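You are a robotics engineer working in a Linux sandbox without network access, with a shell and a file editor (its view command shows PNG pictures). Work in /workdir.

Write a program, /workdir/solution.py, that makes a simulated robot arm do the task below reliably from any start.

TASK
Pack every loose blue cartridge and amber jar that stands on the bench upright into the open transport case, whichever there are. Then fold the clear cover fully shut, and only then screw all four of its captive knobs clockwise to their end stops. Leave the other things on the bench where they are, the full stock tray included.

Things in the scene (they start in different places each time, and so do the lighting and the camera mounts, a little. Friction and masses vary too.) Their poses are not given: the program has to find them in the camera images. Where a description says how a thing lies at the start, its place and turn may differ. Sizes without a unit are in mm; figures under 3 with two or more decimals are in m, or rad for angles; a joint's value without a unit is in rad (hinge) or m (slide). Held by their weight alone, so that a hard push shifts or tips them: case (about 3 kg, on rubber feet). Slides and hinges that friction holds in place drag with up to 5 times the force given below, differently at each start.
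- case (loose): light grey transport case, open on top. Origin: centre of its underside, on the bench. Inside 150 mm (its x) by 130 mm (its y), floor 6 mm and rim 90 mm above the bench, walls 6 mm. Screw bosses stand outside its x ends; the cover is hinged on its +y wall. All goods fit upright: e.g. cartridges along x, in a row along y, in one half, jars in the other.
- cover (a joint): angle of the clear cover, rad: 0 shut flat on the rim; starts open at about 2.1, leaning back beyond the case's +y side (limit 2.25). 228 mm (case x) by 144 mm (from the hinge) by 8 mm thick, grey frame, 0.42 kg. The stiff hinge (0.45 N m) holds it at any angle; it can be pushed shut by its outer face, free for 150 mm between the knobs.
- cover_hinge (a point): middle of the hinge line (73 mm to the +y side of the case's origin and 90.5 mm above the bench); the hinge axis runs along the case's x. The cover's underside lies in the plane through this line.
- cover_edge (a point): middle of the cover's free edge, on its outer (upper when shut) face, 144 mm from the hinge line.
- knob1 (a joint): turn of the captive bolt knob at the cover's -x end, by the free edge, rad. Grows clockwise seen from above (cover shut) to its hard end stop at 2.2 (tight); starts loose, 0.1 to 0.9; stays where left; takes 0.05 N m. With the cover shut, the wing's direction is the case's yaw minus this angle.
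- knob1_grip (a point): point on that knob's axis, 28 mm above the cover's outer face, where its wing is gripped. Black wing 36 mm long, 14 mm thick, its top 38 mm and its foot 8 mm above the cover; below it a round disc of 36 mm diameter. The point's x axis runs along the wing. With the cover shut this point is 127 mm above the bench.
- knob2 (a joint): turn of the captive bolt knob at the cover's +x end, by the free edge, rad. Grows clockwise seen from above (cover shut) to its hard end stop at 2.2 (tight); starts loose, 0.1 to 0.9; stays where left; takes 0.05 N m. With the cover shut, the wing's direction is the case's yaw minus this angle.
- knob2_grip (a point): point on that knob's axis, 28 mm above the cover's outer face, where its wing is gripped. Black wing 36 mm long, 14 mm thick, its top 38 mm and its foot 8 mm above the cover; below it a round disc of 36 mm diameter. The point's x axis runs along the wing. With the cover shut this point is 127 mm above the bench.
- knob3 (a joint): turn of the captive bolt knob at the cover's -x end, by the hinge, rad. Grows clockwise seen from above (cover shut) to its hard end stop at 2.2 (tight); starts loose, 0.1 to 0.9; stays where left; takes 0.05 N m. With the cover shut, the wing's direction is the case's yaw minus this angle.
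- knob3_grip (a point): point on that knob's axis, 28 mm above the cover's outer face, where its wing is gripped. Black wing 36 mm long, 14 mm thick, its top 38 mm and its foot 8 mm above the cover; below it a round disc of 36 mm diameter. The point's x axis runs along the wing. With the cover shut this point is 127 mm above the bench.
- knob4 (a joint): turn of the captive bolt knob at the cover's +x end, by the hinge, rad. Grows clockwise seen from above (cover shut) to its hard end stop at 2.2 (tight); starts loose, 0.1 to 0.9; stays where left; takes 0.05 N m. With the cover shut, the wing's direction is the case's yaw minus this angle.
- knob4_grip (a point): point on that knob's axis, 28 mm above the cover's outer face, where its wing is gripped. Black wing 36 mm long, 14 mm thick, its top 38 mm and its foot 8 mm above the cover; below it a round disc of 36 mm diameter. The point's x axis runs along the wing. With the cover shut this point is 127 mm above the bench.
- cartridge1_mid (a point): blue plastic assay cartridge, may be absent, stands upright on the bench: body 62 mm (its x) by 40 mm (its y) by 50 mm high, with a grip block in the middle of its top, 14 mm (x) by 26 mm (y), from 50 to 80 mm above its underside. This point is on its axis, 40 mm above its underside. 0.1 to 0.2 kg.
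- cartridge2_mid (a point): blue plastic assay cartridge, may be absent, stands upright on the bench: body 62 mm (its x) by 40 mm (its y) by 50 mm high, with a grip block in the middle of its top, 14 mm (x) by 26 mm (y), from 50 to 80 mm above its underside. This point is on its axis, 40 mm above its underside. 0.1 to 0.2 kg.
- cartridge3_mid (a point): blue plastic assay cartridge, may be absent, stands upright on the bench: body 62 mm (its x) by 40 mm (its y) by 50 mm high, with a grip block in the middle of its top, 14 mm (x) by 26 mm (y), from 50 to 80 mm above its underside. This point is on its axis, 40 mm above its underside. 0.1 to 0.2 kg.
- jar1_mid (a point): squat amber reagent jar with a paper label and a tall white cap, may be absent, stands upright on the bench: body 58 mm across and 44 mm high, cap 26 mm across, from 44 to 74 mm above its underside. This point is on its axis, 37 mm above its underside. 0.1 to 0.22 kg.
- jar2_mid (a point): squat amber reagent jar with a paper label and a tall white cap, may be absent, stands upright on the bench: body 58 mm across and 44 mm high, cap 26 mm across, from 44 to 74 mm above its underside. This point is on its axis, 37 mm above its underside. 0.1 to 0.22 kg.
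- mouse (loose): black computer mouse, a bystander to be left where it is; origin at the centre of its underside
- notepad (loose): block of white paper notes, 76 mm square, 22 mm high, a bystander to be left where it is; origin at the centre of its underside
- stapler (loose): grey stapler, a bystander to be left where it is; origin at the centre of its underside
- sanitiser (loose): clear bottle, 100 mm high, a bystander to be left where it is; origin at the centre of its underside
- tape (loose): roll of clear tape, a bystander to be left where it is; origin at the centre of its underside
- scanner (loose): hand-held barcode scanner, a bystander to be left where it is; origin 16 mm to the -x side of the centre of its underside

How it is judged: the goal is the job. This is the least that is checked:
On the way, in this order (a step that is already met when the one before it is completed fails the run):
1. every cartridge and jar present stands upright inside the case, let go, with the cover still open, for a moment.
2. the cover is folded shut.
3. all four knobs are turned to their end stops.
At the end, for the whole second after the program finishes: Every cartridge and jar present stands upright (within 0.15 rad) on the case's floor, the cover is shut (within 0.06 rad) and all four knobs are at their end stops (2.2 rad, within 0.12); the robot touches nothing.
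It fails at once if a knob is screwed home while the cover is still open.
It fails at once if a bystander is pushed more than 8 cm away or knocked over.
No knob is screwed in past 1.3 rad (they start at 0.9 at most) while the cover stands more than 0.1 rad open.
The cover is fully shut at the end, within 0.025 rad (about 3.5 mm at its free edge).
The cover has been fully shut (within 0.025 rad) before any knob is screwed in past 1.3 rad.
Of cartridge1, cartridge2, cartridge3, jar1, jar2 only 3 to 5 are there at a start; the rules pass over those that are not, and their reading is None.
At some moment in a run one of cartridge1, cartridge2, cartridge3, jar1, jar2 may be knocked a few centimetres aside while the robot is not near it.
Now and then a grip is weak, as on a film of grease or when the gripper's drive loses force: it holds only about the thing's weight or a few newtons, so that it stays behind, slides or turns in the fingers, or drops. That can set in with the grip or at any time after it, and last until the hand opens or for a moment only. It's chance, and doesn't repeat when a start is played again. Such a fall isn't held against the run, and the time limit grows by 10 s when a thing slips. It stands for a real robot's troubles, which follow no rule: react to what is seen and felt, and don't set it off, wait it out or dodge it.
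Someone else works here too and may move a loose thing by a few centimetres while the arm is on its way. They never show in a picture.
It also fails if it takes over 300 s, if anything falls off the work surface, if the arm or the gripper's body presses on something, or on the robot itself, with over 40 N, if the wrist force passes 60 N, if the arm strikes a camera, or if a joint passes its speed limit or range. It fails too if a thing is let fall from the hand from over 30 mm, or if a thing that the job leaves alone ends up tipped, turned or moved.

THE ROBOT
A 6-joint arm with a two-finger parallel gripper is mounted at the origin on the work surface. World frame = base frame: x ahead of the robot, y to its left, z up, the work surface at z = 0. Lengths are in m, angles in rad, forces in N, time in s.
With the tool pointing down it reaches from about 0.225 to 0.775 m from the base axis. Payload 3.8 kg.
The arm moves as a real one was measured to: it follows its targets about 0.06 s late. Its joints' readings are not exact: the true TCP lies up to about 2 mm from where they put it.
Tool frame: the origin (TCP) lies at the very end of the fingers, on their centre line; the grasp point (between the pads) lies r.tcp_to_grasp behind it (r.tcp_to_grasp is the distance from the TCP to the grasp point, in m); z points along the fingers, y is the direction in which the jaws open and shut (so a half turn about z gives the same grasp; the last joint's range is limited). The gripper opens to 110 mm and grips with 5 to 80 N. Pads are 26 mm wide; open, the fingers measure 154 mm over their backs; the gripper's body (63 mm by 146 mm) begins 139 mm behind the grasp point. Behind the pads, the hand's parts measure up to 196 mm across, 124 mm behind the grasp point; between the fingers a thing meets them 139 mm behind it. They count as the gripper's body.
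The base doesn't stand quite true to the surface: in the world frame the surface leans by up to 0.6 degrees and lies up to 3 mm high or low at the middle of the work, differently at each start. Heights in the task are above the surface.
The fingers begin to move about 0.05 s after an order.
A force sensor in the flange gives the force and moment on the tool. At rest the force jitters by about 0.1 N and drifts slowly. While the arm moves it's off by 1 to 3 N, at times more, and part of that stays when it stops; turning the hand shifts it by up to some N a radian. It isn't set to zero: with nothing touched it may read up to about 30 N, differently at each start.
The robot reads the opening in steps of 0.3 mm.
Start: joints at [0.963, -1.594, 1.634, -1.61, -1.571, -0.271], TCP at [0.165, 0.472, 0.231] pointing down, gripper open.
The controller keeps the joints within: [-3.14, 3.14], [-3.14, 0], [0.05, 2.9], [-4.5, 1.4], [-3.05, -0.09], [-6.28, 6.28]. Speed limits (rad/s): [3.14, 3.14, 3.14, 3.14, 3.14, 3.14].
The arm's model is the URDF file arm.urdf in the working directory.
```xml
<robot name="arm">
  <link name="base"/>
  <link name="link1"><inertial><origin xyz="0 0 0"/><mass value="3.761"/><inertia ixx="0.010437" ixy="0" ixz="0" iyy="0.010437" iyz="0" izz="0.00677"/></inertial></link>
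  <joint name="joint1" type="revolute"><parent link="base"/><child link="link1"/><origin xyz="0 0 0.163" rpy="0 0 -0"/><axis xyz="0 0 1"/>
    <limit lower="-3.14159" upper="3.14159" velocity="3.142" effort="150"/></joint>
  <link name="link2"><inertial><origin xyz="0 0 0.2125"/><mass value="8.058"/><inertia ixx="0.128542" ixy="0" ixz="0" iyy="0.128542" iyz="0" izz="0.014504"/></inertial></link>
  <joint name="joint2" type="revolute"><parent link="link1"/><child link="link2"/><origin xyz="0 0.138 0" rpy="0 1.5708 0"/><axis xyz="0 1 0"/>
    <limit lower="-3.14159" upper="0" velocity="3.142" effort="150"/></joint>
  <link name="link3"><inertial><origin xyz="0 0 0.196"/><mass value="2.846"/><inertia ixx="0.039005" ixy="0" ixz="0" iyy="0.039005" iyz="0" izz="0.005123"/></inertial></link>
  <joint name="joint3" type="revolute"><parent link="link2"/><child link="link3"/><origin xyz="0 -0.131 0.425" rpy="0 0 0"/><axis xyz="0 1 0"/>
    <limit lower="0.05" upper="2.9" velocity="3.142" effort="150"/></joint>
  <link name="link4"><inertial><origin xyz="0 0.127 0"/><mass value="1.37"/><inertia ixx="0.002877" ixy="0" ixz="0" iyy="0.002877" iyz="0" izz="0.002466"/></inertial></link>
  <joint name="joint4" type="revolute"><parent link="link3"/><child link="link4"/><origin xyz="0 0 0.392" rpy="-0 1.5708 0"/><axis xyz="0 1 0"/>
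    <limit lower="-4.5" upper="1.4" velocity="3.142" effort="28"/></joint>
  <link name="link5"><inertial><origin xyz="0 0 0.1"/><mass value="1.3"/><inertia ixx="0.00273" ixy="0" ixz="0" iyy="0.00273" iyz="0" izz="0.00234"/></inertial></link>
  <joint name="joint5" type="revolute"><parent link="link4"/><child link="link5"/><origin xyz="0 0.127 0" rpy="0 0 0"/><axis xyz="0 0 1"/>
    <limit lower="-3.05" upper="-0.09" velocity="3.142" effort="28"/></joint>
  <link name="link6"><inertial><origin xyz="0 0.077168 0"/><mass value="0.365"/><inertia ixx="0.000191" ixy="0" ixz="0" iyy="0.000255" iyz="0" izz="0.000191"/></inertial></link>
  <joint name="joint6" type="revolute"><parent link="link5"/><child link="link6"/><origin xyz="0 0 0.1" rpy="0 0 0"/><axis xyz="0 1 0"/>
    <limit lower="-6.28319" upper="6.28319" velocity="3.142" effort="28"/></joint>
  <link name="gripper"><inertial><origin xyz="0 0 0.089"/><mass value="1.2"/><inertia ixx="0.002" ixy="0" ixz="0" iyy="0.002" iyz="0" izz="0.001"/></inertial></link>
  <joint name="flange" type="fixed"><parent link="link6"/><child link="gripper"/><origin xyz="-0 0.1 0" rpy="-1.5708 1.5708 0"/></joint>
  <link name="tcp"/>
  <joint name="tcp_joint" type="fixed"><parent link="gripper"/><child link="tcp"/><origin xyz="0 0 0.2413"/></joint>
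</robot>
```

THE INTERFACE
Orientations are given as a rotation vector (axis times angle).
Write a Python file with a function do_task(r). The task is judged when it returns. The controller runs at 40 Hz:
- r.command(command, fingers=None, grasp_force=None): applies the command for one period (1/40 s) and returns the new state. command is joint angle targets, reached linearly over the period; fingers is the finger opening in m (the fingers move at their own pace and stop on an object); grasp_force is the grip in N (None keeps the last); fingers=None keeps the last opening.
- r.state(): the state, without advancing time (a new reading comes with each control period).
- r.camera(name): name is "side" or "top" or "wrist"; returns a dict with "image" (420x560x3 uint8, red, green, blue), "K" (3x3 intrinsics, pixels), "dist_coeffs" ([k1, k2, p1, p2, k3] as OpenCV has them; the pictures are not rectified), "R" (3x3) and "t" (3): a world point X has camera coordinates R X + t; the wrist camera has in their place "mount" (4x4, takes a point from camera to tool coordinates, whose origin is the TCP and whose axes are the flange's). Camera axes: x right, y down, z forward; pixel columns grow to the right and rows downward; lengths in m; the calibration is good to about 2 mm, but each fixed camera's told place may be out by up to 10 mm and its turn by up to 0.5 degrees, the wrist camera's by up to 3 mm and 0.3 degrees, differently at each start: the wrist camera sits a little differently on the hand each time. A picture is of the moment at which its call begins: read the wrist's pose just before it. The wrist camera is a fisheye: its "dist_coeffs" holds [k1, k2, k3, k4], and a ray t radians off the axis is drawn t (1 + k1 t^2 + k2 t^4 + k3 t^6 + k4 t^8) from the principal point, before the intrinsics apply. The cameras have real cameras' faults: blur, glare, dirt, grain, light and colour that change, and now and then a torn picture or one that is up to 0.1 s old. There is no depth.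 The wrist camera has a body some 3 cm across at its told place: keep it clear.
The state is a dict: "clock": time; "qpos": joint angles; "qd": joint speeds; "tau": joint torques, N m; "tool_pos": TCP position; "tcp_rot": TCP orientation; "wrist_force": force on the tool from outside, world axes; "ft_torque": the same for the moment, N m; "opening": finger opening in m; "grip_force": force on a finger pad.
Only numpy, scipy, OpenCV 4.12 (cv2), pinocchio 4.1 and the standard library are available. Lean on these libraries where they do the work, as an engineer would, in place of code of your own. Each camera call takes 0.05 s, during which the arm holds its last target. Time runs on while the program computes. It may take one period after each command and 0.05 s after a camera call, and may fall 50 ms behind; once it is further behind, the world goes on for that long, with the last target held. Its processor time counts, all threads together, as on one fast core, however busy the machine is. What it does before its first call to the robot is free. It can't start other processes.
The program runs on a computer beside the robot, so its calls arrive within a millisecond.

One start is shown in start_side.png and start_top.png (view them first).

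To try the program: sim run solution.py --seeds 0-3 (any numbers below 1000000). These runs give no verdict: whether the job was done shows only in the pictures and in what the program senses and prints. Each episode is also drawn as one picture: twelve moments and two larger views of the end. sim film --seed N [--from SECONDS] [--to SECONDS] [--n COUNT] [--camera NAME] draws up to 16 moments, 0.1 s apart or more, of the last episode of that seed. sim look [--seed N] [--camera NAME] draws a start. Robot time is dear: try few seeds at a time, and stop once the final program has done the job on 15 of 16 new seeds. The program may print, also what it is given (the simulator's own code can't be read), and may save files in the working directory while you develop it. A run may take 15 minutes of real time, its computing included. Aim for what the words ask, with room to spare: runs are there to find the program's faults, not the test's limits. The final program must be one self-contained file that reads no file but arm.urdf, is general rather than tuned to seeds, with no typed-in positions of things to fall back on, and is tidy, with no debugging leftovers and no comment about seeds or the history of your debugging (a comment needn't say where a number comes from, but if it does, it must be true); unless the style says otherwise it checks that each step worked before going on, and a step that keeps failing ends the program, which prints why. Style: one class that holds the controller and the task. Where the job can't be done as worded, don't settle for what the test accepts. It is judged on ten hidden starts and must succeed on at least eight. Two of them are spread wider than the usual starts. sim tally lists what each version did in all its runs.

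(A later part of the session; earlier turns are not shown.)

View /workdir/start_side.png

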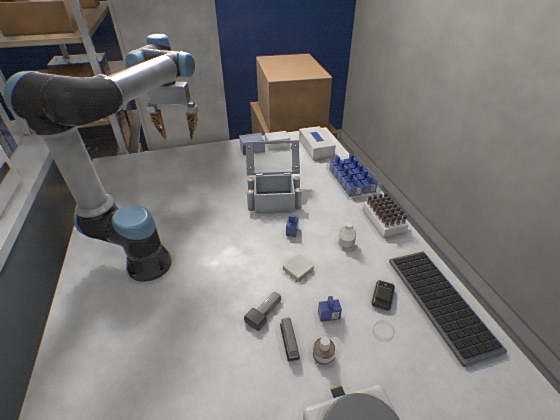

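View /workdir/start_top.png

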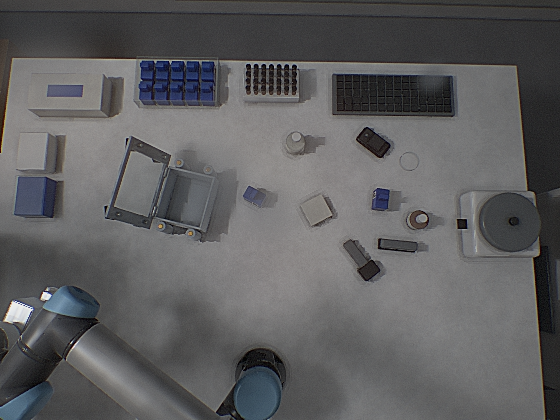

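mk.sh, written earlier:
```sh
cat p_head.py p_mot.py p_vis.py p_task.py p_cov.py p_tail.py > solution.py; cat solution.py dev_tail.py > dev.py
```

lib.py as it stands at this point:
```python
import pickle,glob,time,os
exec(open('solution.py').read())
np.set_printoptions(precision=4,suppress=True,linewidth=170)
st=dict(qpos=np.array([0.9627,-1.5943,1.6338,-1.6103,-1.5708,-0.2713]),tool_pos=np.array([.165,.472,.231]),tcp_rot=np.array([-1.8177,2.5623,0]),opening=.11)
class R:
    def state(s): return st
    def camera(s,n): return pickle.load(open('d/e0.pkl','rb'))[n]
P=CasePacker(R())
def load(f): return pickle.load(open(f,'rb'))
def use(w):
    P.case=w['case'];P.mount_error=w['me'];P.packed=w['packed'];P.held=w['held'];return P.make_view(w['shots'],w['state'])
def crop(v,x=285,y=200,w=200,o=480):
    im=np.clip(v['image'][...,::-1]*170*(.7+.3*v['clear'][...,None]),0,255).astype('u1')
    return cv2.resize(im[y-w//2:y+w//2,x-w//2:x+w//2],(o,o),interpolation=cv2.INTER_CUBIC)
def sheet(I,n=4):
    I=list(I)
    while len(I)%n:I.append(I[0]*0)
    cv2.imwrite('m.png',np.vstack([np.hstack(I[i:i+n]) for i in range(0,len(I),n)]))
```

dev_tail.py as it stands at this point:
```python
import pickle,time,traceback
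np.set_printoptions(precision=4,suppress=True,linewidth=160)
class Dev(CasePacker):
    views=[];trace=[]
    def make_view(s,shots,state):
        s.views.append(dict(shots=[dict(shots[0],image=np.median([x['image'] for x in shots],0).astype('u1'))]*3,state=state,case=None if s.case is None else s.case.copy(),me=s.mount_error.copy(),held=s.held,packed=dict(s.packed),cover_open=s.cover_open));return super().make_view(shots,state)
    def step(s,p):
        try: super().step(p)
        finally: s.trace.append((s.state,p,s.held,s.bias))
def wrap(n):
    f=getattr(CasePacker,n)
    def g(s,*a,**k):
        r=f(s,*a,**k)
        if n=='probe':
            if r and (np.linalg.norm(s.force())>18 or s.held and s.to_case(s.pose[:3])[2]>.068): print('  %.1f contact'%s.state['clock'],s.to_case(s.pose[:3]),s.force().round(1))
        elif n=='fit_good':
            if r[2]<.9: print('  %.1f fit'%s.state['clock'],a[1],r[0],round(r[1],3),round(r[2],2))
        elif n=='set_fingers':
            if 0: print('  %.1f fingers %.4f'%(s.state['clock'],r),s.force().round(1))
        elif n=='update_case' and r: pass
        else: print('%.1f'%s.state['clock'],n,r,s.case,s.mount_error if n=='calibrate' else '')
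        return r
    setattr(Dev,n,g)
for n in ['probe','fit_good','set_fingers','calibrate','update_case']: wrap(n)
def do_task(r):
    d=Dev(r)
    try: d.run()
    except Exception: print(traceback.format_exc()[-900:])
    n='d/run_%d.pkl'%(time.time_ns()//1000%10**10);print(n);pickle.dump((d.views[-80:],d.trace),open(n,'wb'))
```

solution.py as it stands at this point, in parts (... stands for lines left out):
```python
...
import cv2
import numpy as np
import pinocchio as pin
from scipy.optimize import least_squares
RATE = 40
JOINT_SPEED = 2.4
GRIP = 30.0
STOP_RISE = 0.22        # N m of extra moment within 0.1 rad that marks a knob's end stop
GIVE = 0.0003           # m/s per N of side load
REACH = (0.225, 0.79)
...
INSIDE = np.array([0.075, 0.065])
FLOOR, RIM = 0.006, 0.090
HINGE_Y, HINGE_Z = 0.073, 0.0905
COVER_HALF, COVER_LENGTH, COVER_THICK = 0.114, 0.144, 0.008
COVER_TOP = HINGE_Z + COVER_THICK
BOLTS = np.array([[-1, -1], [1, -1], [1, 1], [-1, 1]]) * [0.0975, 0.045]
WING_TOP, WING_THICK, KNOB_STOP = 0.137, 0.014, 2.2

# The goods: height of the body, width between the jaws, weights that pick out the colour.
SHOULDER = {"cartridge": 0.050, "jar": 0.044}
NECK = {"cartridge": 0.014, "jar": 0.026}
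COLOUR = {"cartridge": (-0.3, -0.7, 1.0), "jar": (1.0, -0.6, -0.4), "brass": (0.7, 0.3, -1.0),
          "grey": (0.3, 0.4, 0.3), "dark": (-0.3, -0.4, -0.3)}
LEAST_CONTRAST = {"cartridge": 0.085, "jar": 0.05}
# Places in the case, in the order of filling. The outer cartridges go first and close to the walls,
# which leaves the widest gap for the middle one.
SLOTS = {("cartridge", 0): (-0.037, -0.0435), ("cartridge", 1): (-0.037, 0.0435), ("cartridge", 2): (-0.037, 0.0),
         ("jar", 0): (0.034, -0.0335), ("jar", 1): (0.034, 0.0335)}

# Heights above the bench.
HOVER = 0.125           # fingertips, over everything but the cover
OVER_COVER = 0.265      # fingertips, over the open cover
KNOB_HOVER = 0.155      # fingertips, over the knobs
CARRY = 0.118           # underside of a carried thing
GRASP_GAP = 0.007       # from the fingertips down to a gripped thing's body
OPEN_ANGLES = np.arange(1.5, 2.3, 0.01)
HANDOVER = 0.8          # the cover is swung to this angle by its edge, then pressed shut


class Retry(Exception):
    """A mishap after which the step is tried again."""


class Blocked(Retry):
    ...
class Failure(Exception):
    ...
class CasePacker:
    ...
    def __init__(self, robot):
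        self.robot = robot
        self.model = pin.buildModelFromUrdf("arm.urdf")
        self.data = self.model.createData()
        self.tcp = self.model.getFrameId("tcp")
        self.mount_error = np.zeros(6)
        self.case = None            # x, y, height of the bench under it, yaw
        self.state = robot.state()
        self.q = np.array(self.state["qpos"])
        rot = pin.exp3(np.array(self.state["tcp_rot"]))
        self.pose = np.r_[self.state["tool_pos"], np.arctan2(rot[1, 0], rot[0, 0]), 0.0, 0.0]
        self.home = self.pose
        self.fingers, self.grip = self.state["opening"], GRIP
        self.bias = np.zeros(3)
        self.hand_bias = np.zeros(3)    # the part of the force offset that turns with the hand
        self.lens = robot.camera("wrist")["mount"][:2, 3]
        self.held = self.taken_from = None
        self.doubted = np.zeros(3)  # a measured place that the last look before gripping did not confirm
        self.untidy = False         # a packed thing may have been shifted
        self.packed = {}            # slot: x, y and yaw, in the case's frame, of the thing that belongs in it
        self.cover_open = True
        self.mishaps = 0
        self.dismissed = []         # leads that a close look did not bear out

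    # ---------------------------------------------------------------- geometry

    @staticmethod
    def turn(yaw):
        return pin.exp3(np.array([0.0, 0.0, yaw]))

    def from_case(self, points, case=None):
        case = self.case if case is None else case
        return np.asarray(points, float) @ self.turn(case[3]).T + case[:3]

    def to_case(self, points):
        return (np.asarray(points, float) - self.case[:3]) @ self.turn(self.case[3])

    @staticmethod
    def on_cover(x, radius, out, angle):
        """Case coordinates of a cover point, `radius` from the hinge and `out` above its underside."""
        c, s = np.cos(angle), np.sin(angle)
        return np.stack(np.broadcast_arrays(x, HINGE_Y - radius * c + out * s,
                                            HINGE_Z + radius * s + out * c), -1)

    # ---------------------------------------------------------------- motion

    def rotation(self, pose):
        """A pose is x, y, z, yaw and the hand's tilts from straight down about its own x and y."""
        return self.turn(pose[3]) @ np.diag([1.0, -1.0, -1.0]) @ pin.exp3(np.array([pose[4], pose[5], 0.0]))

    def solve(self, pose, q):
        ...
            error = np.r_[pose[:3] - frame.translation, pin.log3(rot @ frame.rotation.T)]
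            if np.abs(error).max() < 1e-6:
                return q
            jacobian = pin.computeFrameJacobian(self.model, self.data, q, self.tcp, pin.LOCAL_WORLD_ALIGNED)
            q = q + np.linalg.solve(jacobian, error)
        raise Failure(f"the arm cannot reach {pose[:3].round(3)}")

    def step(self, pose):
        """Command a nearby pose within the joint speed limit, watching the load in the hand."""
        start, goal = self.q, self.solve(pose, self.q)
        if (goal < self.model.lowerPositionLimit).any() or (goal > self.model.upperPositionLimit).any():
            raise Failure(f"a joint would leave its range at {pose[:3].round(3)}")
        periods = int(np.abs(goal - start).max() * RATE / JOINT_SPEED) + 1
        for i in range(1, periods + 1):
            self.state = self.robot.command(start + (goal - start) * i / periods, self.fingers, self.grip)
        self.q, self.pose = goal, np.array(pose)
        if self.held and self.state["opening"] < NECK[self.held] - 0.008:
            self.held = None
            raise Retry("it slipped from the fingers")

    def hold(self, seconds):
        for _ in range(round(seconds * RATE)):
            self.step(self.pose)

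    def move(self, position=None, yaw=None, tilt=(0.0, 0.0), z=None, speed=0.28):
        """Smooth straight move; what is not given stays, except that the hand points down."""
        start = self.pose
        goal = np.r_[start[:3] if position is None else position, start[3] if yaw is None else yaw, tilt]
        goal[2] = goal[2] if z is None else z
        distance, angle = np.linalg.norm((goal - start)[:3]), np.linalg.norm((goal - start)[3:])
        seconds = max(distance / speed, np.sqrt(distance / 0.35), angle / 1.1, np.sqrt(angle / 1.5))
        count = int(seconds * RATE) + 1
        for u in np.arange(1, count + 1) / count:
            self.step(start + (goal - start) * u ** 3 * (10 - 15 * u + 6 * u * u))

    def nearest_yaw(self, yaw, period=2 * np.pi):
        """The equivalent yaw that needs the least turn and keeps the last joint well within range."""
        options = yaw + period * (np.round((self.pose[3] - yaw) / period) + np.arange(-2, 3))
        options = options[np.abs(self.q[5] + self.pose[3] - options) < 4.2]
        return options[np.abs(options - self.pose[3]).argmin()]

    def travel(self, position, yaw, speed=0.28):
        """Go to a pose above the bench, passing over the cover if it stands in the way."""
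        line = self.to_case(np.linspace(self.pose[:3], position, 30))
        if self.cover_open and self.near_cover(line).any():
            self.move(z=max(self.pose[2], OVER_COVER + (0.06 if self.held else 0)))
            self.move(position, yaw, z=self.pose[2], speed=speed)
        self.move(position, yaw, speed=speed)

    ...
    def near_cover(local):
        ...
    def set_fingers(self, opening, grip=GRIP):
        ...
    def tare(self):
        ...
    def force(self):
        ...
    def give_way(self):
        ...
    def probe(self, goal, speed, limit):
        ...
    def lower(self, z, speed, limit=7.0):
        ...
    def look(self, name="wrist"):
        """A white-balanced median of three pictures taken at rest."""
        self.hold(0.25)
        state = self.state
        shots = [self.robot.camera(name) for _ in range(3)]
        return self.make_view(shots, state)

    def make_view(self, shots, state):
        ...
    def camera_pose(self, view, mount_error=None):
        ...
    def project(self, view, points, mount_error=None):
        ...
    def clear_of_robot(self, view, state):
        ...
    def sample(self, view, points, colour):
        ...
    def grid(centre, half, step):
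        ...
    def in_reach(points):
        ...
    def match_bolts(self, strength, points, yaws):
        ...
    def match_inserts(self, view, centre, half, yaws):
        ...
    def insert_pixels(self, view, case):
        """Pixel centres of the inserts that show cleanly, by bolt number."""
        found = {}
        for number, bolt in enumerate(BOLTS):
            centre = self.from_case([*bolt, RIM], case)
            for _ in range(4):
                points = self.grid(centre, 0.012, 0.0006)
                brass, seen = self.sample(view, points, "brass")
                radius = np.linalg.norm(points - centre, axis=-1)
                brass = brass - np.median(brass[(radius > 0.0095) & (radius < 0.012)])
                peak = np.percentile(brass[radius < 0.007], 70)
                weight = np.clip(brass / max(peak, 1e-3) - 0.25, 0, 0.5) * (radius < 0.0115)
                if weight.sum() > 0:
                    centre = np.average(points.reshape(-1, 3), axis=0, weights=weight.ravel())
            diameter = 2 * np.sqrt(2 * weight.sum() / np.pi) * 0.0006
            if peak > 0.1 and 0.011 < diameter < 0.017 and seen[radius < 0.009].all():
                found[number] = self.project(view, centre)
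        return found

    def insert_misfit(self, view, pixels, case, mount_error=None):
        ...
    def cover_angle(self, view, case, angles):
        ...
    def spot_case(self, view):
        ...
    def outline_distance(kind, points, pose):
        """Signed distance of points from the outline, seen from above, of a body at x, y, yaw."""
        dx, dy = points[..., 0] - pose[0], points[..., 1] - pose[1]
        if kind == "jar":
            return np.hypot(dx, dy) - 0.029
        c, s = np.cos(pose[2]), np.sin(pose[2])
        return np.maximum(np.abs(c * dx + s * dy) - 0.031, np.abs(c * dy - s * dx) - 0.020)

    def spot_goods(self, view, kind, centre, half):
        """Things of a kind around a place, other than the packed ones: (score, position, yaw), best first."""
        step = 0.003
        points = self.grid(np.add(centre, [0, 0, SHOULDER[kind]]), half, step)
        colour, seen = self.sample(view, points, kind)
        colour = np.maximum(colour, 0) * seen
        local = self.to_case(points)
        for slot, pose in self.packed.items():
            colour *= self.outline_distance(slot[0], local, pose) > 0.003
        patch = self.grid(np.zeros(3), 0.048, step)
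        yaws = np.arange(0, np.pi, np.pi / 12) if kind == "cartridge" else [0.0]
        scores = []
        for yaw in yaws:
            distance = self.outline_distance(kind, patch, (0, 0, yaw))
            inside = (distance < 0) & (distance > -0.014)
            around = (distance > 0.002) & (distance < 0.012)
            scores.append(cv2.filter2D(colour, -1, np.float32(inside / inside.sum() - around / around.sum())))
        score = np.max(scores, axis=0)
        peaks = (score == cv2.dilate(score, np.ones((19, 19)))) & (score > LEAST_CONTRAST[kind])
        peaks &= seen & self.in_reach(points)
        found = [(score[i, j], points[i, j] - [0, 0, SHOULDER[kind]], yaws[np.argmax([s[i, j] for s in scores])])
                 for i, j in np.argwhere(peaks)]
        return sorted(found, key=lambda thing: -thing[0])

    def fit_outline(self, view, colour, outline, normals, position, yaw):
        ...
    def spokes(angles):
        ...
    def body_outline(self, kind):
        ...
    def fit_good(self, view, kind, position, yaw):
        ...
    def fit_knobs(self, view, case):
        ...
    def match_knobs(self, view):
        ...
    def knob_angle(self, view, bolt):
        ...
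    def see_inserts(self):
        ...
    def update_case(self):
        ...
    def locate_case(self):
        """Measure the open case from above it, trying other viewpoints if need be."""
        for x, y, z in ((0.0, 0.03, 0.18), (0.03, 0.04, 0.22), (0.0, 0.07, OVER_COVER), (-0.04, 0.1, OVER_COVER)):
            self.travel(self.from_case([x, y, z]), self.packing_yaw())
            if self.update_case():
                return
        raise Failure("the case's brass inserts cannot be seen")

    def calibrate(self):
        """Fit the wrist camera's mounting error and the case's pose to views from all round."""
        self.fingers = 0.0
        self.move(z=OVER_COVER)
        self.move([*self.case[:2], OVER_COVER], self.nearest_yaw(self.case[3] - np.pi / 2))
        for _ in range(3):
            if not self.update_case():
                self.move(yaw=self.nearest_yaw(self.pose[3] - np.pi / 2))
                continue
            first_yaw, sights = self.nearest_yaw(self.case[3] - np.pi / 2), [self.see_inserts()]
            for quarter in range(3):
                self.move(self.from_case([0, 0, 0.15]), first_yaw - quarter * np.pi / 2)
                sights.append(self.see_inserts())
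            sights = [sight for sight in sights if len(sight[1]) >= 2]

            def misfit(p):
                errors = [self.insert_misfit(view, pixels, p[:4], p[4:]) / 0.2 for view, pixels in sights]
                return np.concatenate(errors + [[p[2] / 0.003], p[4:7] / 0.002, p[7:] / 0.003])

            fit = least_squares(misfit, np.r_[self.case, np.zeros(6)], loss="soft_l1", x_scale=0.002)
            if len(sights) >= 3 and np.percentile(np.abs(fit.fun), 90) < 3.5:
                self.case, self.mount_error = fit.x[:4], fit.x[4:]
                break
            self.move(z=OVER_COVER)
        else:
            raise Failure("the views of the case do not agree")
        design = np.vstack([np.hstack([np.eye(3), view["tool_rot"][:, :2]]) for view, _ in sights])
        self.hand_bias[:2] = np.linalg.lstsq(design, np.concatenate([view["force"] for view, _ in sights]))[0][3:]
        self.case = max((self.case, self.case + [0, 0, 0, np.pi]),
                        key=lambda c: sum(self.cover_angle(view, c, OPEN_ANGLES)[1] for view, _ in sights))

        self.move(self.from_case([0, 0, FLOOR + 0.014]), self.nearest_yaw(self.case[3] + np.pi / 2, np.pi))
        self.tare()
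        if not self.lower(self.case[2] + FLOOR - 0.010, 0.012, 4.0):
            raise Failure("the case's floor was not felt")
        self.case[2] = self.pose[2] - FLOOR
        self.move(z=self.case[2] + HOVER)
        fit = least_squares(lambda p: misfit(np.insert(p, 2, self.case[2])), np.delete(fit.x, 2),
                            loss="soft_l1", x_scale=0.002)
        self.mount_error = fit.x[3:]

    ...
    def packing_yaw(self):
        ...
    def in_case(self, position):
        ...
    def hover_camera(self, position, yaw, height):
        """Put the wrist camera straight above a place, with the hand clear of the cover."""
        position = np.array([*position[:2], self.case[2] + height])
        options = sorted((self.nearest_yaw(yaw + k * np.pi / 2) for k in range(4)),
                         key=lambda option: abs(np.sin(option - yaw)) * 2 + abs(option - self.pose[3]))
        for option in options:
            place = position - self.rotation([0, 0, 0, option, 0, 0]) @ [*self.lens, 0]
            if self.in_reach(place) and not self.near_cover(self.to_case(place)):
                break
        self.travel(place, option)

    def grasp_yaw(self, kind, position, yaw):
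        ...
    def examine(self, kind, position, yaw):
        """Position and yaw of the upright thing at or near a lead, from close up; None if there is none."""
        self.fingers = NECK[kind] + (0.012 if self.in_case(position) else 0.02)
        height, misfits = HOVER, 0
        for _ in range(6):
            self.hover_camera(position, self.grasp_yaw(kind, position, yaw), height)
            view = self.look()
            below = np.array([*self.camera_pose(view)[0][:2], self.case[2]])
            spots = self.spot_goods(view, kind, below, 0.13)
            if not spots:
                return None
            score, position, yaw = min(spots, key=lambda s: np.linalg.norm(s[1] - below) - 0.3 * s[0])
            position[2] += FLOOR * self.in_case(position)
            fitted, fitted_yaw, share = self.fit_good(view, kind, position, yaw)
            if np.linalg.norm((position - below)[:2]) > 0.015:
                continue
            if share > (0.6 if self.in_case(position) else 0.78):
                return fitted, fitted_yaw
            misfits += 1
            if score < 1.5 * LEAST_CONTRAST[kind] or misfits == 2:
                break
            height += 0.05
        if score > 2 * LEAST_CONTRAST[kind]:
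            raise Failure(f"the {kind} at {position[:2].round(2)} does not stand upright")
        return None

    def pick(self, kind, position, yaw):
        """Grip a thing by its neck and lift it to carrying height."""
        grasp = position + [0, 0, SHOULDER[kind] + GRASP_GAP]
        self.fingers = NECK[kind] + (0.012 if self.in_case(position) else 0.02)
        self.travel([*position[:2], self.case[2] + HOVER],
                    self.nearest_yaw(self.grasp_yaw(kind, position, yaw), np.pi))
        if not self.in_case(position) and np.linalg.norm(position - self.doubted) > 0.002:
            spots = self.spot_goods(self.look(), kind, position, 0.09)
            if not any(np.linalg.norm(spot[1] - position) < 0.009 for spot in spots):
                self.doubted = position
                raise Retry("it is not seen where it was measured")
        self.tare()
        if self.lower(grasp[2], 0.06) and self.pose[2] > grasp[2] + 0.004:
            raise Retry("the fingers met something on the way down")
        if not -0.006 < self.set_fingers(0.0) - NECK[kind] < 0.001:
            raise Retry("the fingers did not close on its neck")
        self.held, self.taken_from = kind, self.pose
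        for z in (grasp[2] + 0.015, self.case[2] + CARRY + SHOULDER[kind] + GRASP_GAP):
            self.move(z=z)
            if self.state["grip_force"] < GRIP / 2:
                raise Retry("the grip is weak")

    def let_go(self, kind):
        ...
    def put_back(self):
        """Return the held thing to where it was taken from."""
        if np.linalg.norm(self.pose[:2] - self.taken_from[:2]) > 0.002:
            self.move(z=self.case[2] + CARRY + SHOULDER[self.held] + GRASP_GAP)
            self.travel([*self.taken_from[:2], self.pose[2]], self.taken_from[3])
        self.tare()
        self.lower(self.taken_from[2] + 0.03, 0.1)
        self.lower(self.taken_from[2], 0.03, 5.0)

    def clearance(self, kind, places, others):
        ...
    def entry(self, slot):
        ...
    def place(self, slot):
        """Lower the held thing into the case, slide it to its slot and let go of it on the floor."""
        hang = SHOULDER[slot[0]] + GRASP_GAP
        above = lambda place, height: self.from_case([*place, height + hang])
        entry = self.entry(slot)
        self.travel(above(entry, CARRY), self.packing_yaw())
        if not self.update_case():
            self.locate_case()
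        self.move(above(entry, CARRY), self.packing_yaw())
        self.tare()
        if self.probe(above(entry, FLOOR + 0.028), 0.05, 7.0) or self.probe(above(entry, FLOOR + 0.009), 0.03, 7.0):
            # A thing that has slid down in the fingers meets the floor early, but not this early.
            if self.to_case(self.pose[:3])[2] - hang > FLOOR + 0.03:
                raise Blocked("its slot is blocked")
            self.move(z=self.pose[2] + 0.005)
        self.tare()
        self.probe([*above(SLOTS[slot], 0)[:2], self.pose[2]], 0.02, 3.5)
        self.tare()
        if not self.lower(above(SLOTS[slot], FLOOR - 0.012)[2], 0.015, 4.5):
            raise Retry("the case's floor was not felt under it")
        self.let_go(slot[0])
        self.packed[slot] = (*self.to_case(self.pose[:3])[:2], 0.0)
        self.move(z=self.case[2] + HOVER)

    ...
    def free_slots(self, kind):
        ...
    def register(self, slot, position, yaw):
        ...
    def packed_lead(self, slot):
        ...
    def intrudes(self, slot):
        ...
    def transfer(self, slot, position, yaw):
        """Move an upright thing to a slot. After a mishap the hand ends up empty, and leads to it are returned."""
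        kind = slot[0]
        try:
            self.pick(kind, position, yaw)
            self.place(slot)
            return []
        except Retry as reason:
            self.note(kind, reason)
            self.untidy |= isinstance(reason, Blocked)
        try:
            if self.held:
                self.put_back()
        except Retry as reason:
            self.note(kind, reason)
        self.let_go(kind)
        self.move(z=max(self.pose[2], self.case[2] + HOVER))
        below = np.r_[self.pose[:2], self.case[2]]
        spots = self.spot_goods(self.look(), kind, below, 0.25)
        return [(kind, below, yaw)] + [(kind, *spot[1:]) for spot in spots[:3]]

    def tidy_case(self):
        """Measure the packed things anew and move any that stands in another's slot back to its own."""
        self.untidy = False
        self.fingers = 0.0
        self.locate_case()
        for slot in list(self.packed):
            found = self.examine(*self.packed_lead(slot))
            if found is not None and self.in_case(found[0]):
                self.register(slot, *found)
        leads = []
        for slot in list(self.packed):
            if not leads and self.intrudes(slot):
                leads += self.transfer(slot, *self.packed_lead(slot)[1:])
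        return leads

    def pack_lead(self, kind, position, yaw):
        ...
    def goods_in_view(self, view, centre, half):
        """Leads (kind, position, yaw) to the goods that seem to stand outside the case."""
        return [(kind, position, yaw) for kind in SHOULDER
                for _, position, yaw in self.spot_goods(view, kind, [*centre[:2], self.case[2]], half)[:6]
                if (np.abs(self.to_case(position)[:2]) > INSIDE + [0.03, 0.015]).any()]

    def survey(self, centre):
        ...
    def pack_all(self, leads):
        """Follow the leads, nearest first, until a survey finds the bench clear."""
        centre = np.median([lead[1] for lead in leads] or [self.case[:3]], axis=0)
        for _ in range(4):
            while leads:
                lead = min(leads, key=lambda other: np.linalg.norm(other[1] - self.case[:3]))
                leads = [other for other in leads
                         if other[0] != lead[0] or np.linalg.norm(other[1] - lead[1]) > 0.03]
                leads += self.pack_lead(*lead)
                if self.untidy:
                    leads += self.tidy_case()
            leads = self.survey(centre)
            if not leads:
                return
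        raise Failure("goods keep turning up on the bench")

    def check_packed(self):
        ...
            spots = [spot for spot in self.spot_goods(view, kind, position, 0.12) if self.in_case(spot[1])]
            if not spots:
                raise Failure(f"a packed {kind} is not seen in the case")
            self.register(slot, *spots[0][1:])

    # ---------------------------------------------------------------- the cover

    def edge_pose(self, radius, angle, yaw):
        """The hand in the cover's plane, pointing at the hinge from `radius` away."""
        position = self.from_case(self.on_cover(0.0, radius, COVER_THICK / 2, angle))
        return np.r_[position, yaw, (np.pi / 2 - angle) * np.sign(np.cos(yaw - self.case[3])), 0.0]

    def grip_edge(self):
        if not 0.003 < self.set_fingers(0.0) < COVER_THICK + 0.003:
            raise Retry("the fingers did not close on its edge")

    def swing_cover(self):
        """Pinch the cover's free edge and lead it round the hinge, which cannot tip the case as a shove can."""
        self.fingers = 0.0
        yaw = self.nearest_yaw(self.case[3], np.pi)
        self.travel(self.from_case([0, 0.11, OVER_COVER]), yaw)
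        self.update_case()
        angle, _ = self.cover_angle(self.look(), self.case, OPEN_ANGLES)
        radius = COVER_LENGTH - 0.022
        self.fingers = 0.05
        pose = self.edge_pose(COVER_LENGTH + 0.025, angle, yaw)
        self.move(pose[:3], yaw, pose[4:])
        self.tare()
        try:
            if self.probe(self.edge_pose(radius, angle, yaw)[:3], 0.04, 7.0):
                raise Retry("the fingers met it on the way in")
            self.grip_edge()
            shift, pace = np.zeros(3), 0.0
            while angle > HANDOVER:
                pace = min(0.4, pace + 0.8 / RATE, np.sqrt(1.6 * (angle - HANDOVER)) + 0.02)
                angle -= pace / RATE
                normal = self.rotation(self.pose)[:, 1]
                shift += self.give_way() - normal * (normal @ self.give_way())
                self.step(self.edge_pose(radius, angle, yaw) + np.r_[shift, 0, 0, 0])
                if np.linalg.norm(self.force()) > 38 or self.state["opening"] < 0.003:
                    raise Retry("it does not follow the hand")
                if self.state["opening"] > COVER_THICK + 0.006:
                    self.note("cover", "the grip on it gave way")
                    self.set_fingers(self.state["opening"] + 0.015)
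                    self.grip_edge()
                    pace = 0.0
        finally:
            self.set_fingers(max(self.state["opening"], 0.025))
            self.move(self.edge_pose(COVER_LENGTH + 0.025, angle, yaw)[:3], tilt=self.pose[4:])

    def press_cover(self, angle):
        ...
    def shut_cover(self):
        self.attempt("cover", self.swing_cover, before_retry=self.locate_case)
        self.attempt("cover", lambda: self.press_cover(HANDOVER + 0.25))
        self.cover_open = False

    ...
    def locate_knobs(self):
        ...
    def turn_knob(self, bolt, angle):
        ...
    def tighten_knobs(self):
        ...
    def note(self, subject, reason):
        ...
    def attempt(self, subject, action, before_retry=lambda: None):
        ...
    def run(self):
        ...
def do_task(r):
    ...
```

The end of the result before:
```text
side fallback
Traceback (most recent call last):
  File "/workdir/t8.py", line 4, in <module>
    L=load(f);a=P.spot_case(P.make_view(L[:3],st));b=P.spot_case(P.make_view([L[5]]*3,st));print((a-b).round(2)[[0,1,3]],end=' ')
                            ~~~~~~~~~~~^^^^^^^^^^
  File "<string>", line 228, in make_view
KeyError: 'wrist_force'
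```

```bash
cd /workdir; sed -i 's/opening=.11)/opening=.11,wrist_force=np.zeros(3))/' lib.py; python3 t8.py
```

```text
side fallback
[-0.1   0.59 -3.65] [ 0.    0.   -0.03] [ 0.   -0.01  0.  ] [ 0.02 -0.    0.  ] [-0. -0.  0.] [-0.01 -0.02  0.  ] [ 0.   -0.01 -0.03] [ 0.01 -0.01  0.  ] [0.02 0.   0.  ] [0.   0.01 0.  ] [ 0.   -0.02  0.  ] [-0.02 -0.01  0.  ] [ 0.01 -0.01 -0.03] [0.   0.02 0.  ] [0.01 0.   0.03] [ 0.12  0.46 -2.33] 
d/run_1660165898.pkl side [1.39, 0.29] angles [np.float64(2.15), np.float64(2.15), np.float64(2.18), np.float64(1.57)] [2.15 0.3 ] wristspot [-0. -0.  0. -0.]
    [(0.107, 1.0, 2.03, 0.01), (0.093, 1.0, 2.0, 0.08), (0.092, 0.77, 1.86, 0.14), (0.108, 1.0, 1.94, 0.01), (0.098, 0.98, 1.98, 0.08)]
d/run_1661087820.pkl side [1.58, 0.28] angles [np.float64(2.06), np.float64(2.11), np.float64(2.02), np.float64(1.53)] [2.04 0.41] wristspot [-0.    0.    0.    0.01]
    [(0.088, 0.9, 2.07, 0.1), (0.072, 0.94, 2.06, 0.11), (0.095, 1.0, 2.19, 0.04), (0.065, 1.0, 1.75, 0.01), (0.047, 1.0, 1.78, 0.08), (0.045, 0.98, 1.78, 0.08), (0.065, 1.0, 1.76, 0.0), (0.041, 0.98, 2.3, 0.04), (0.041, 1.0, 2.29, 0.04)]
d/run_1668456479.pkl side [1.39, 0.31] angles [np.float64(2.12), np.float64(2.11), np.float64(2.1), np.float64(1.5)] [2.06 0.31] wristspot [-0.  0. -0.  0.]
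    [(0.079, 0.85, 1.9, 0.12), (0.098, 0.88, 1.74, 0.11), (0.118, 1.0, 1.75, 0.02), (0.083, 1.0, 1.49, 0.0), (0.103, 1.0, 1.77, 0.08)]
d/run_1677023621.pkl side [1.78, 0.18] angles [np.float64(2.14), np.float64(2.12), np.float64(2.06), np.float64(1.7)] [2.04 0.41] wristspot [-0.   -0.   -0.   -0.01]
    [(0.128, 1.0, 2.15, 0.02), (0.129, 1.0, 2.15, 0.0), (0.114, 0.98, 1.8, 0.08), (0.112, 0.98, 1.81, 0.08), (0.129, 1.0, 2.15, 0.0), (0.113, 1.0, 1.8, 0.08), (0.043, 0.96, 1.24, 0.02), (0.044, 0.96, 1.24, 0.02)]
d/run_1761329582.pkl side [1.34, 0.24] angles [np.float64(2.09), np.float64(2.08), np.float64(2.0), np.float64(1.51)] [2.09 0.33] wristspot [-0.  0.  0. -0.]
    [(0.122, 1.0, 1.93, 0.01), (0.115, 1.0, 2.03, 0.08)]
d/run_1764073860.pkl side [1.56, 0.26] angles [np.float64(2.11), np.float64(2.1), np.float64(2.0), np.float64(1.89)] [2.04 0.42] wristspot [-0.    0.01  0.   -0.01]
    [(0.16, 1.0, 2.44, 0.01), (0.153, 0.98, 2.34, 0.08), (0.184, 0.77, 2.14, 0.13), (0.168, 1.0, 2.0, 0.01), (0.149, 1.0, 2.58, 0.08)]
d/run_1784047052.pkl side [1.25, 0.29] angles [np.float64(1.96), np.float64(1.97), np.float64(1.92), np.float64(1.55)] [1.95 0.26] wristspot [-0. -0. -0.  0.]
    [(0.111, 1.0, 1.68, 0.0), (0.103, 0.92, 1.71, 0.08), (0.102, 0.98, 1.68, 0.08), (0.112, 1.0, 1.66, 0.0), (0.105, 1.0, 1.73, 0.08)]
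d/run_1796710094.pkl side [1.6, 0.25] angles [np.float64(2.14), np.float64(2.12), np.float64(2.07), np.float64(1.52)] [2.14 0.3 ] wristspot [-0.  0. -0.  0.]
    [(0.089, 0.85, 1.94, 0.13), (0.116, 1.0, 2.12, 0.0), (0.11, 1.0, 2.22, 0.08), (0.123, 1.0, 2.01, 0.01), (0.108, 1.0, 2.03, 0.08)]
reach
0.36 0.3 -0.5 Failure -0.68 | 0.36 0.38 -0.5 Failure -0.68 | 0.36 0.38 0 Failure -0.68 | 0.45 0.3 -0.5 Failure -0.68 | 0.45 0.3 0 Failure -0.68 | 0.45 0.38 -0.5 Failure -0.68 | 0.45 0.38 0 Failure -0.68 | 0.55 0.1 -0.5 Failure -0.68 | 0.55 0.3 -0.5 Failure -0.68 | 0.55 0.3 0 Failure -0.68 | 0.55 0.38 -0.5 Failure -0.68 | 0.55 0.38 0 Failure -0.68 | 0.62 -0.08 -0.5 Failure -0.68 | 0.62 -0.08 0.5 Failure 0.77 | 0.62 0.1 -0.5 Failure -0.68 | 0.62 0.3 -0.5 Failure -0.68 | 0.62 0.3 0 Failure -0.68 | 0.62 0.38 -0.5 Failure 0.0 | 0.62 0.38 0 Failure -0.68 | 0.62 0.38 0.5 Failure -0.68 | 0.66 -0.08 -0.5 Failure -0.68 | 0.66 -0.08 0.5 Failure 0.77 | 0.66 0.1 -0.5 Failure -0.68 | 0.66 0.3 -0.5 Failure 0.0 | 0.66 0.3 0 Failure -0.68 | 0.66 0.38 -0.5 Failure 0.0 | 0.66 0.38 0 Failure 0.0 | 0.66 0.38 0.5 Failure -0.68 |
```

```bash
cd /workdir; python3 - <<'E'
def sub(f,*pairs):
    s=open(f).read()
    for a,b in pairs:
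        assert a in s,(f,a)
        s=s.replace(a,b)
    open(f,'w').write(s)
sub('p_mot.py',
('''"""A pose is x, y, z, yaw and the hand's tilts from straight down about its own x and y."""
        return self.turn(pose[3]) @ np.diag([1.0, -1.0, -1.0]) @ pin.exp3(np.array([pose[4], pose[5], 0.0]))''',
'''"""A pose is x, y, z, yaw and the hand's tilts from straight down about its own x, then its own y."""
        return self.turn(pose[3]) @ pin.rpy.rotate("x", np.pi + pose[4]) @ pin.rpy.rotate("y", pose[5])'''),
('''    def step(self, pose):''','''    def least_bend(self, poses):
        """The elbow's least bend on a path through `poses`; 0 if part of it is out of reach."""
        q, least = self.q, np.pi
        try:
            for start, goal in zip([self.pose] + poses, poses):
                for pose in np.linspace(start, goal, 8):
                    q = self.solve(pose, q)
                    least = min(least, q[2])
        except Failure:
            return 0.0
        return least

    def step(self, pose):'''),
('''        line = self.to_case(np.linspace(self.pose[:3], position, 30))
        if self.cover_open and self.near_cover(line).any():
            self.move(z=max(self.pose[2], OVER_COVER + (0.06 if self.held else 0)))
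''','''        if self.near_cover(np.linspace(self.pose[:3], position, 30)).any():
            self.move(z=max(self.pose[2], self.over_cover()))
'''),
('''    @staticmethod
    def near_cover(local):
        x, y, z = np.moveaxis(local, -1, 0)
        return (np.abs(x) < 0.18) & (y > 0.055) & (y < 0.26) & (z < OVER_COVER - 0.01)
''','''    def over_cover(self):
        """Fingertip height at which the hand and its load clear the open cover."""
        return OVER_COVER + (SHOULDER[self.held] + GRASP_GAP if self.held else 0)

    def near_cover(self, points):
        x, y, z = np.moveaxis(self.to_case(points), -1, 0)
        return (np.abs(x) < 0.18) & (y > 0.055) & (y < 0.26) & (z < self.over_cover() - 0.01)
'''),
("def travel(self, position, yaw, speed=0.28):","def travel(self, position, yaw):"),(", speed=speed)",")"),
(", z=None, speed=0.28):",", z=None):"),("distance / speed, np.sqrt","distance / 0.28, np.sqrt"))
sub('p_head.py',("        self.cover_open = True\n",""),
("        return pin.exp3(np.array([0.0, 0.0, yaw]))",'        return pin.rpy.rotate("z", float(yaw))'),
('LEAST_CONTRAST = {"cartridge": 0.085, "jar": 0.05}','LEAST_CONTRAST = {"cartridge": 0.085, "jar": 0.05}      # for a lead; half of it will do from close up'))
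sub('p_vis.py',("def spot_goods(self, view, kind, centre, half):","def spot_goods(self, view, kind, centre, half, strictness=0.5):"),
("(score > LEAST_CONTRAST[kind])","(score > strictness * LEAST_CONTRAST[kind])"),
('''        shots = [self.robot.camera(name) for _ in range(3)]
''','''        shots = [self.robot.camera(name) for _ in range(3)]
'''))
sub('p_task.py',("self.near_cover(self.to_case(place))","self.near_cover(place)"),
("((0.0, 0.03, 0.18), (0.03, 0.04, 0.22), (0.0, 0.07, OVER_COVER), (-0.04, 0.1, OVER_COVER))","((0.0, 0.03, 0.18), (0.03, 0.04, 0.22), (-0.03, 0.04, 0.25), (0.0, 0.09, self.over_cover()))"),
('''            self.locate_case()
        self.move(above(entry, CARRY), self.packing_yaw())''','''            self.locate_case()
        self.travel(above(entry, CARRY), self.packing_yaw())'''),
('''        self.move([*self.case[:2], OVER_COVER], self.nearest_yaw(self.case[3] - np.pi / 2))
        for _ in range(3):
            if not self.update_case():
                self.move(yaw=self.nearest_yaw(self.pose[3] - np.pi / 2))
                continue
            first_yaw, sights = self.nearest_yaw(self.case[3] - np.pi / 2), [self.see_inserts()]
            for quarter in range(3):
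                self.move(self.from_case([0, 0, 0.15]), first_yaw - quarter * np.pi / 2)
''','''        for _ in range(4):
            first_yaw = self.nearest_yaw(self.case[3] + np.pi) + np.pi / 2
            self.move([*self.case[:2], OVER_COVER], first_yaw)
            if not self.update_case():
                self.move(yaw=first_yaw - np.pi / 2)
                if not self.update_case():
                    self.case = self.spot_case(self.look())
                    continue
            sights = [self.see_inserts()]
            for quarter in range(3):
                self.move(self.from_case([0, 0, 0.15]), first_yaw - quarter * np.pi / 2)
'''),
("key=lambda s: np.linalg.norm(s[1] - below) - 0.3 * s[0])","key=lambda spot: np.linalg.norm(spot[1] - below)\n                                       - 0.06 * min(spot[0] / LEAST_CONTRAST[kind], 1.5))"),
("if score < 1.5 * LEAST_CONTRAST[kind] or misfits == 2:","if score < LEAST_CONTRAST[kind] or misfits == 2:"),
("< GRIP / 2:","< 0.8 * GRIP:"),
("self.lower(self.taken_from[2] + 0.03, 0.1)","self.lower(min(self.pose[2], self.taken_from[2] + 0.03), 0.1)"),
("[*self.pose[:2], self.case[2]], 0.25)","[*self.pose[:2], self.case[2]], 0.25)") if 0 else ("self.spot_goods(self.look(), kind, below, 0.25)","self.spot_goods(self.look(), kind, below, 0.25, 1.0)"),
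("[*centre[:2], self.case[2]], half)[:6]","[*centre[:2], self.case[2]], half, 1.0)[:6]"))
s=open('p_cov.py').read()
i=s.index("    def edge_pose(");j=s.index("    def grip_edge(")
s=s[:i]+'''    def edge_pose(self, radius, angle, yaw, lean):
        """The hand in the cover's plane, fingertips `radius` from the hinge, leaning by `lean` within that plane."""
        position = self.from_case(self.on_cover(0.0, radius, COVER_THICK / 2, angle))
        return np.r_[position, yaw, (np.pi / 2 - angle) * np.sign(np.cos(yaw - self.case[3])), lean]

    def choose_lean(self, angle, yaw):
        """The least lean with which the whole swing stays well within reach."""
        def bend(lean):
            path = [self.edge_pose(EDGE_CLEAR, a, yaw, lean) for a in np.linspace(angle, HANDOVER, 4)]
            return min(self.least_bend(path), 0.7)

        return max((0.0, 0.3, -0.3, 0.55, -0.55, 0.8, -0.8), key=bend)

'''+s[j:]
open('p_cov.py','w').write(s)
sub('p_cov.py',('''        yaw = self.nearest_yaw(self.case[3], np.pi)
        self.travel(self.from_case([0, 0.11, OVER_COVER]), yaw)
''','''        self.hover_camera(self.from_case([0, 0.1, 0]), self.case[3] + np.pi, OVER_COVER)
'''),
('''        radius = COVER_LENGTH - 0.022
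        self.fingers = 0.05
        pose = self.edge_pose(COVER_LENGTH + 0.025, angle, yaw)
        self.move(pose[:3], yaw, pose[4:])
''','''        yaw = self.nearest_yaw(self.case[3], np.pi)
        lean = self.choose_lean(angle, yaw)
        print("lean", lean, angle)
        self.fingers = 0.06
        pose = self.edge_pose(EDGE_CLEAR, angle, yaw, lean)
        self.move(yaw=yaw)
        self.move(pose[:3], yaw, pose[4:])
'''),
("self.edge_pose(radius, angle, yaw)","self.edge_pose(EDGE_GRIP, angle, yaw, lean)"),
("self.edge_pose(COVER_LENGTH + 0.025, angle, yaw)","self.edge_pose(EDGE_CLEAR, angle, yaw, lean)"),
("        self.cover_open = False\n",""))
sub('p_head.py',("HANDOVER =","EDGE_GRIP, EDGE_CLEAR = 0.122, 0.175    # from the hinge to the fingertips, on and off the cover's edge\nHANDOVER ="))
sub('dev_tail.py',(",cover_open=s.cover_open",""))
E
sh mk.sh; cat > t9.py <<'E'
exec(open('lib.py').read())
home=np.r_[.165,.472,.231,-1.907,0,0];P.hand_bias[:]=0
class K(CasePacker):
    def step(s,p):
        q=s.solve(p,s.q);assert (q>s.model.lowerPositionLimit).all() and (q<s.model.upperPositionLimit).all();s.q,s.pose=q,np.array(p)
for x in (.36,.45,.55,.62,.66):
  for y in (-.08,.1,.3,.38):
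    o=[]
    for yaw in (-.5,0,.5):
        k=K(R());k.case=np.array([x,y,0,yaw])
        try:
            k.move(k.from_case([0,.03,.18]),k.nearest_yaw(yaw-1.5*np.pi+.01-.5)+.5)
            k.hover_camera(k.from_case([0,.1,0]),yaw+np.pi,OVER_COVER);hy=k.nearest_yaw(yaw,np.pi);loc=k.to_case(k.pose[:3]);t=time.time();l=k.choose_lean(2.25,hy);t=time.time()-t
            b=k.least_bend([k.edge_pose(EDGE_CLEAR,a,hy,l) for a in (2.25,1.8,1.3,.8)]);o.append((l,round(float(b),2),loc[:2].round(2).tolist()))
        except Exception as e:o.append(repr(e)[:30])
    print(x,y,o,round(t,2))
E
python3 t9.py
cat solution.py > san.py; cat >> san.py <<'E'
def do_task(r):
    s=CasePacker(r);v=s.look('top');s.case=s.spot_case(v);s.fingers=.04
    L=[x for x in s.spot_goods(v,'jar',[.4,0,0],.79,.3)]
    g=s.grid([.68,-.15,.08],.13,.003);I=s.sample(v,g,'grey')[0];B=cv2.GaussianBlur(I,(0,0),2.5)-cv2.GaussianBlur(I,(0,0),9);out=[]
    s.move(z=OVER_COVER)
    for _ in range(2):
        i=np.unravel_index(B.argmax(),B.shape);p=g[i].copy();B[np.linalg.norm(g-p,axis=-1)<.05]=-1
        s.hover_camera(p,s.pose[3],HOVER);w=s.look();b=np.r_[s.camera_pose(w)[0][:2],0]
        print([(round(float(a),3),(q-b)[:2].round(2),round(s.fit_good(w,'jar',q,0)[2],2)) for a,q,y in s.spot_goods(w,'jar',b,.1,.2) if np.linalg.norm(q-b)<.04])
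        out.append(np.clip(w['image'][90:250,200:360,::-1]*170,0,255).astype('u1'))
    import time;cv2.imwrite('d/san_%d.png'%time.time_ns(),np.hstack(out))
E
sim run san.py --seeds 6,4,3,9 | grep -v peaks; python3 -c "
import cv2,glob,numpy as np
I=[cv2.imread(f) for f in sorted(glob.glob('d/san_*'))];cv2.imwrite('m.png',cv2.resize(np.vstack([np.hstack(I[:2]),np.hstack(I[2:])]),None,fx=2,fy=2))"
```

View /workdir/m.png

```text
0.36 -0.08 [(0.0, 1.36, [0.08, 0.12]), (0.0, 1.65, [0.08, 0.12]), (0.0, 1.39, [-0.08, 0.08])] 0.01
0.36 0.1 [(0.0, 0.95, [0.08, 0.12]), (0.0, 1.36, [0.08, 0.12]), (0.0, 1.63, [-0.08, 0.08])] 0.02
0.36 0.3 [(0.8, 0.84, [0.08, 0.12]), (0.3, 0.93, [0.08, 0.12]), (0.0, 1.19, [-0.08, 0.08])] 0.01
0.36 0.38 [(0.0, 0.0, [0.08, 0.12]), (0.55, 0.86, [0.08, 0.12]), (0.0, 0.83, [-0.08, 0.08])] 0.01
0.45 -0.08 [(0.0, 1.07, [0.08, 0.12]), (0.0, 1.47, [0.08, 0.12]), (0.0, 1.13, [-0.08, 0.08])] 0.01
0.45 0.1 [(0.3, 0.93, [0.08, 0.12]), (0.0, 1.18, [0.08, 0.12]), (0.0, 1.39, [-0.08, 0.08])] 0.01
0.45 0.3 [(0.8, 0.65, [0.08, 0.12]), (0.3, 0.77, [0.08, 0.12]), (0.0, 1.1, [-0.08, 0.08])] 0.01
0.45 0.38 [(0.0, 0.0, [0.08, 0.12]), (0.55, 0.76, [0.08, 0.12]), (0.0, 0.72, [-0.08, 0.08])] 0.01
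0.55 -0.08 [(0.3, 1.0, [0.08, 0.12]), (0.0, 1.17, [0.08, 0.12]), (0.0, 0.7, [-0.08, 0.08])] 0.01
0.55 0.1 [(0.55, 0.91, [0.08, 0.12]), (0.0, 0.89, [0.08, 0.12]), (0.0, 1.04, [-0.08, 0.08])] 0.01
0.55 0.3 [(0.0, 0.0, [0.08, 0.12]), (0.55, 0.58, [0.08, 0.12]), (0.0, 0.94, [-0.08, 0.08])] 0.01
0.55 0.38 [(0.0, 0.0, [-0.08, 0.08]), (-0.8, 0.99, [-0.08, 0.08]), (-0.3, 1.12, [-0.08, 0.08])] 0.01
0.62 -0.08 [(0.3, 0.65, [0.08, 0.12]), (0.0, 0.89, [0.08, 0.12]), (-0.3, 0.81, [-0.08, 0.08])] 0.01
0.62 0.1 [(0.55, 0.52, [0.08, 0.12]), (0.3, 0.73, [0.08, 0.12]), (-0.3, 1.18, [-0.08, 0.08])] 0.01
0.62 0.3 [(0.0, 0.0, [-0.08, 0.08]), (-0.55, 0.82, [-0.08, 0.08]), (0.0, 0.77, [-0.08, 0.08])] 0.01
0.62 0.38 [(0.0, 0.0, [-0.08, 0.08]), (-0.8, 0.82, [-0.08, 0.08]), (-0.3, 1.0, [-0.08, 0.08])] 0.01
0.66 -0.08 [(0.3, 0.29, [0.08, 0.12]), (0.0, 0.68, [0.08, 0.12]), (-0.55, 1.04, [-0.08, 0.08])] 0.01
0.66 0.1 [(-0.8, 0.92, [-0.08, 0.08]), (0.3, 0.46, [0.08, 0.12]), (-0.3, 1.03, [-0.08, 0.08])] 0.01
0.66 0.3 [(0.0, 0.0, [-0.08, 0.08]), (-0.8, 0.93, [-0.08, 0.08]), (-0.3, 1.13, [-0.08, 0.08])] 0.01
0.66 0.38 [(0.0, 0.0, [0.02, 0.02]), (-0.8, 0.68, [-0.08, 0.08]), (-0.3, 0.92, [-0.08, 0.08])] 0.01
seed 6: ran (6.3 s, 0.07 s of it while the program computed)
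  printed:
    []
    [(0.01, array([-0.01,  0.01]), np.float64(0.5))]
seed 4: ran (8.85 s, 0.1 s of it while the program computed)
  printed:
    []
    []
seed 3: ran (7.21 s, 0.08 s of it while the program computed)
  printed:
    []
    []
seed 9: ran (6.71 s, 0.06 s of it while the program computed)
  printed:
    []
    [(0.088, array([-0.  , -0.01]), np.float64(1.0))]
seed 3 drawn, picture: /workdir/pics/film_47_3.png
seed 4 drawn, picture: /workdir/pics/film_47_4.png
seed 6 drawn, picture: /workdir/pics/film_47_6.png
seed 9 drawn, picture: /workdir/pics/film_47_9.png
4 run
```

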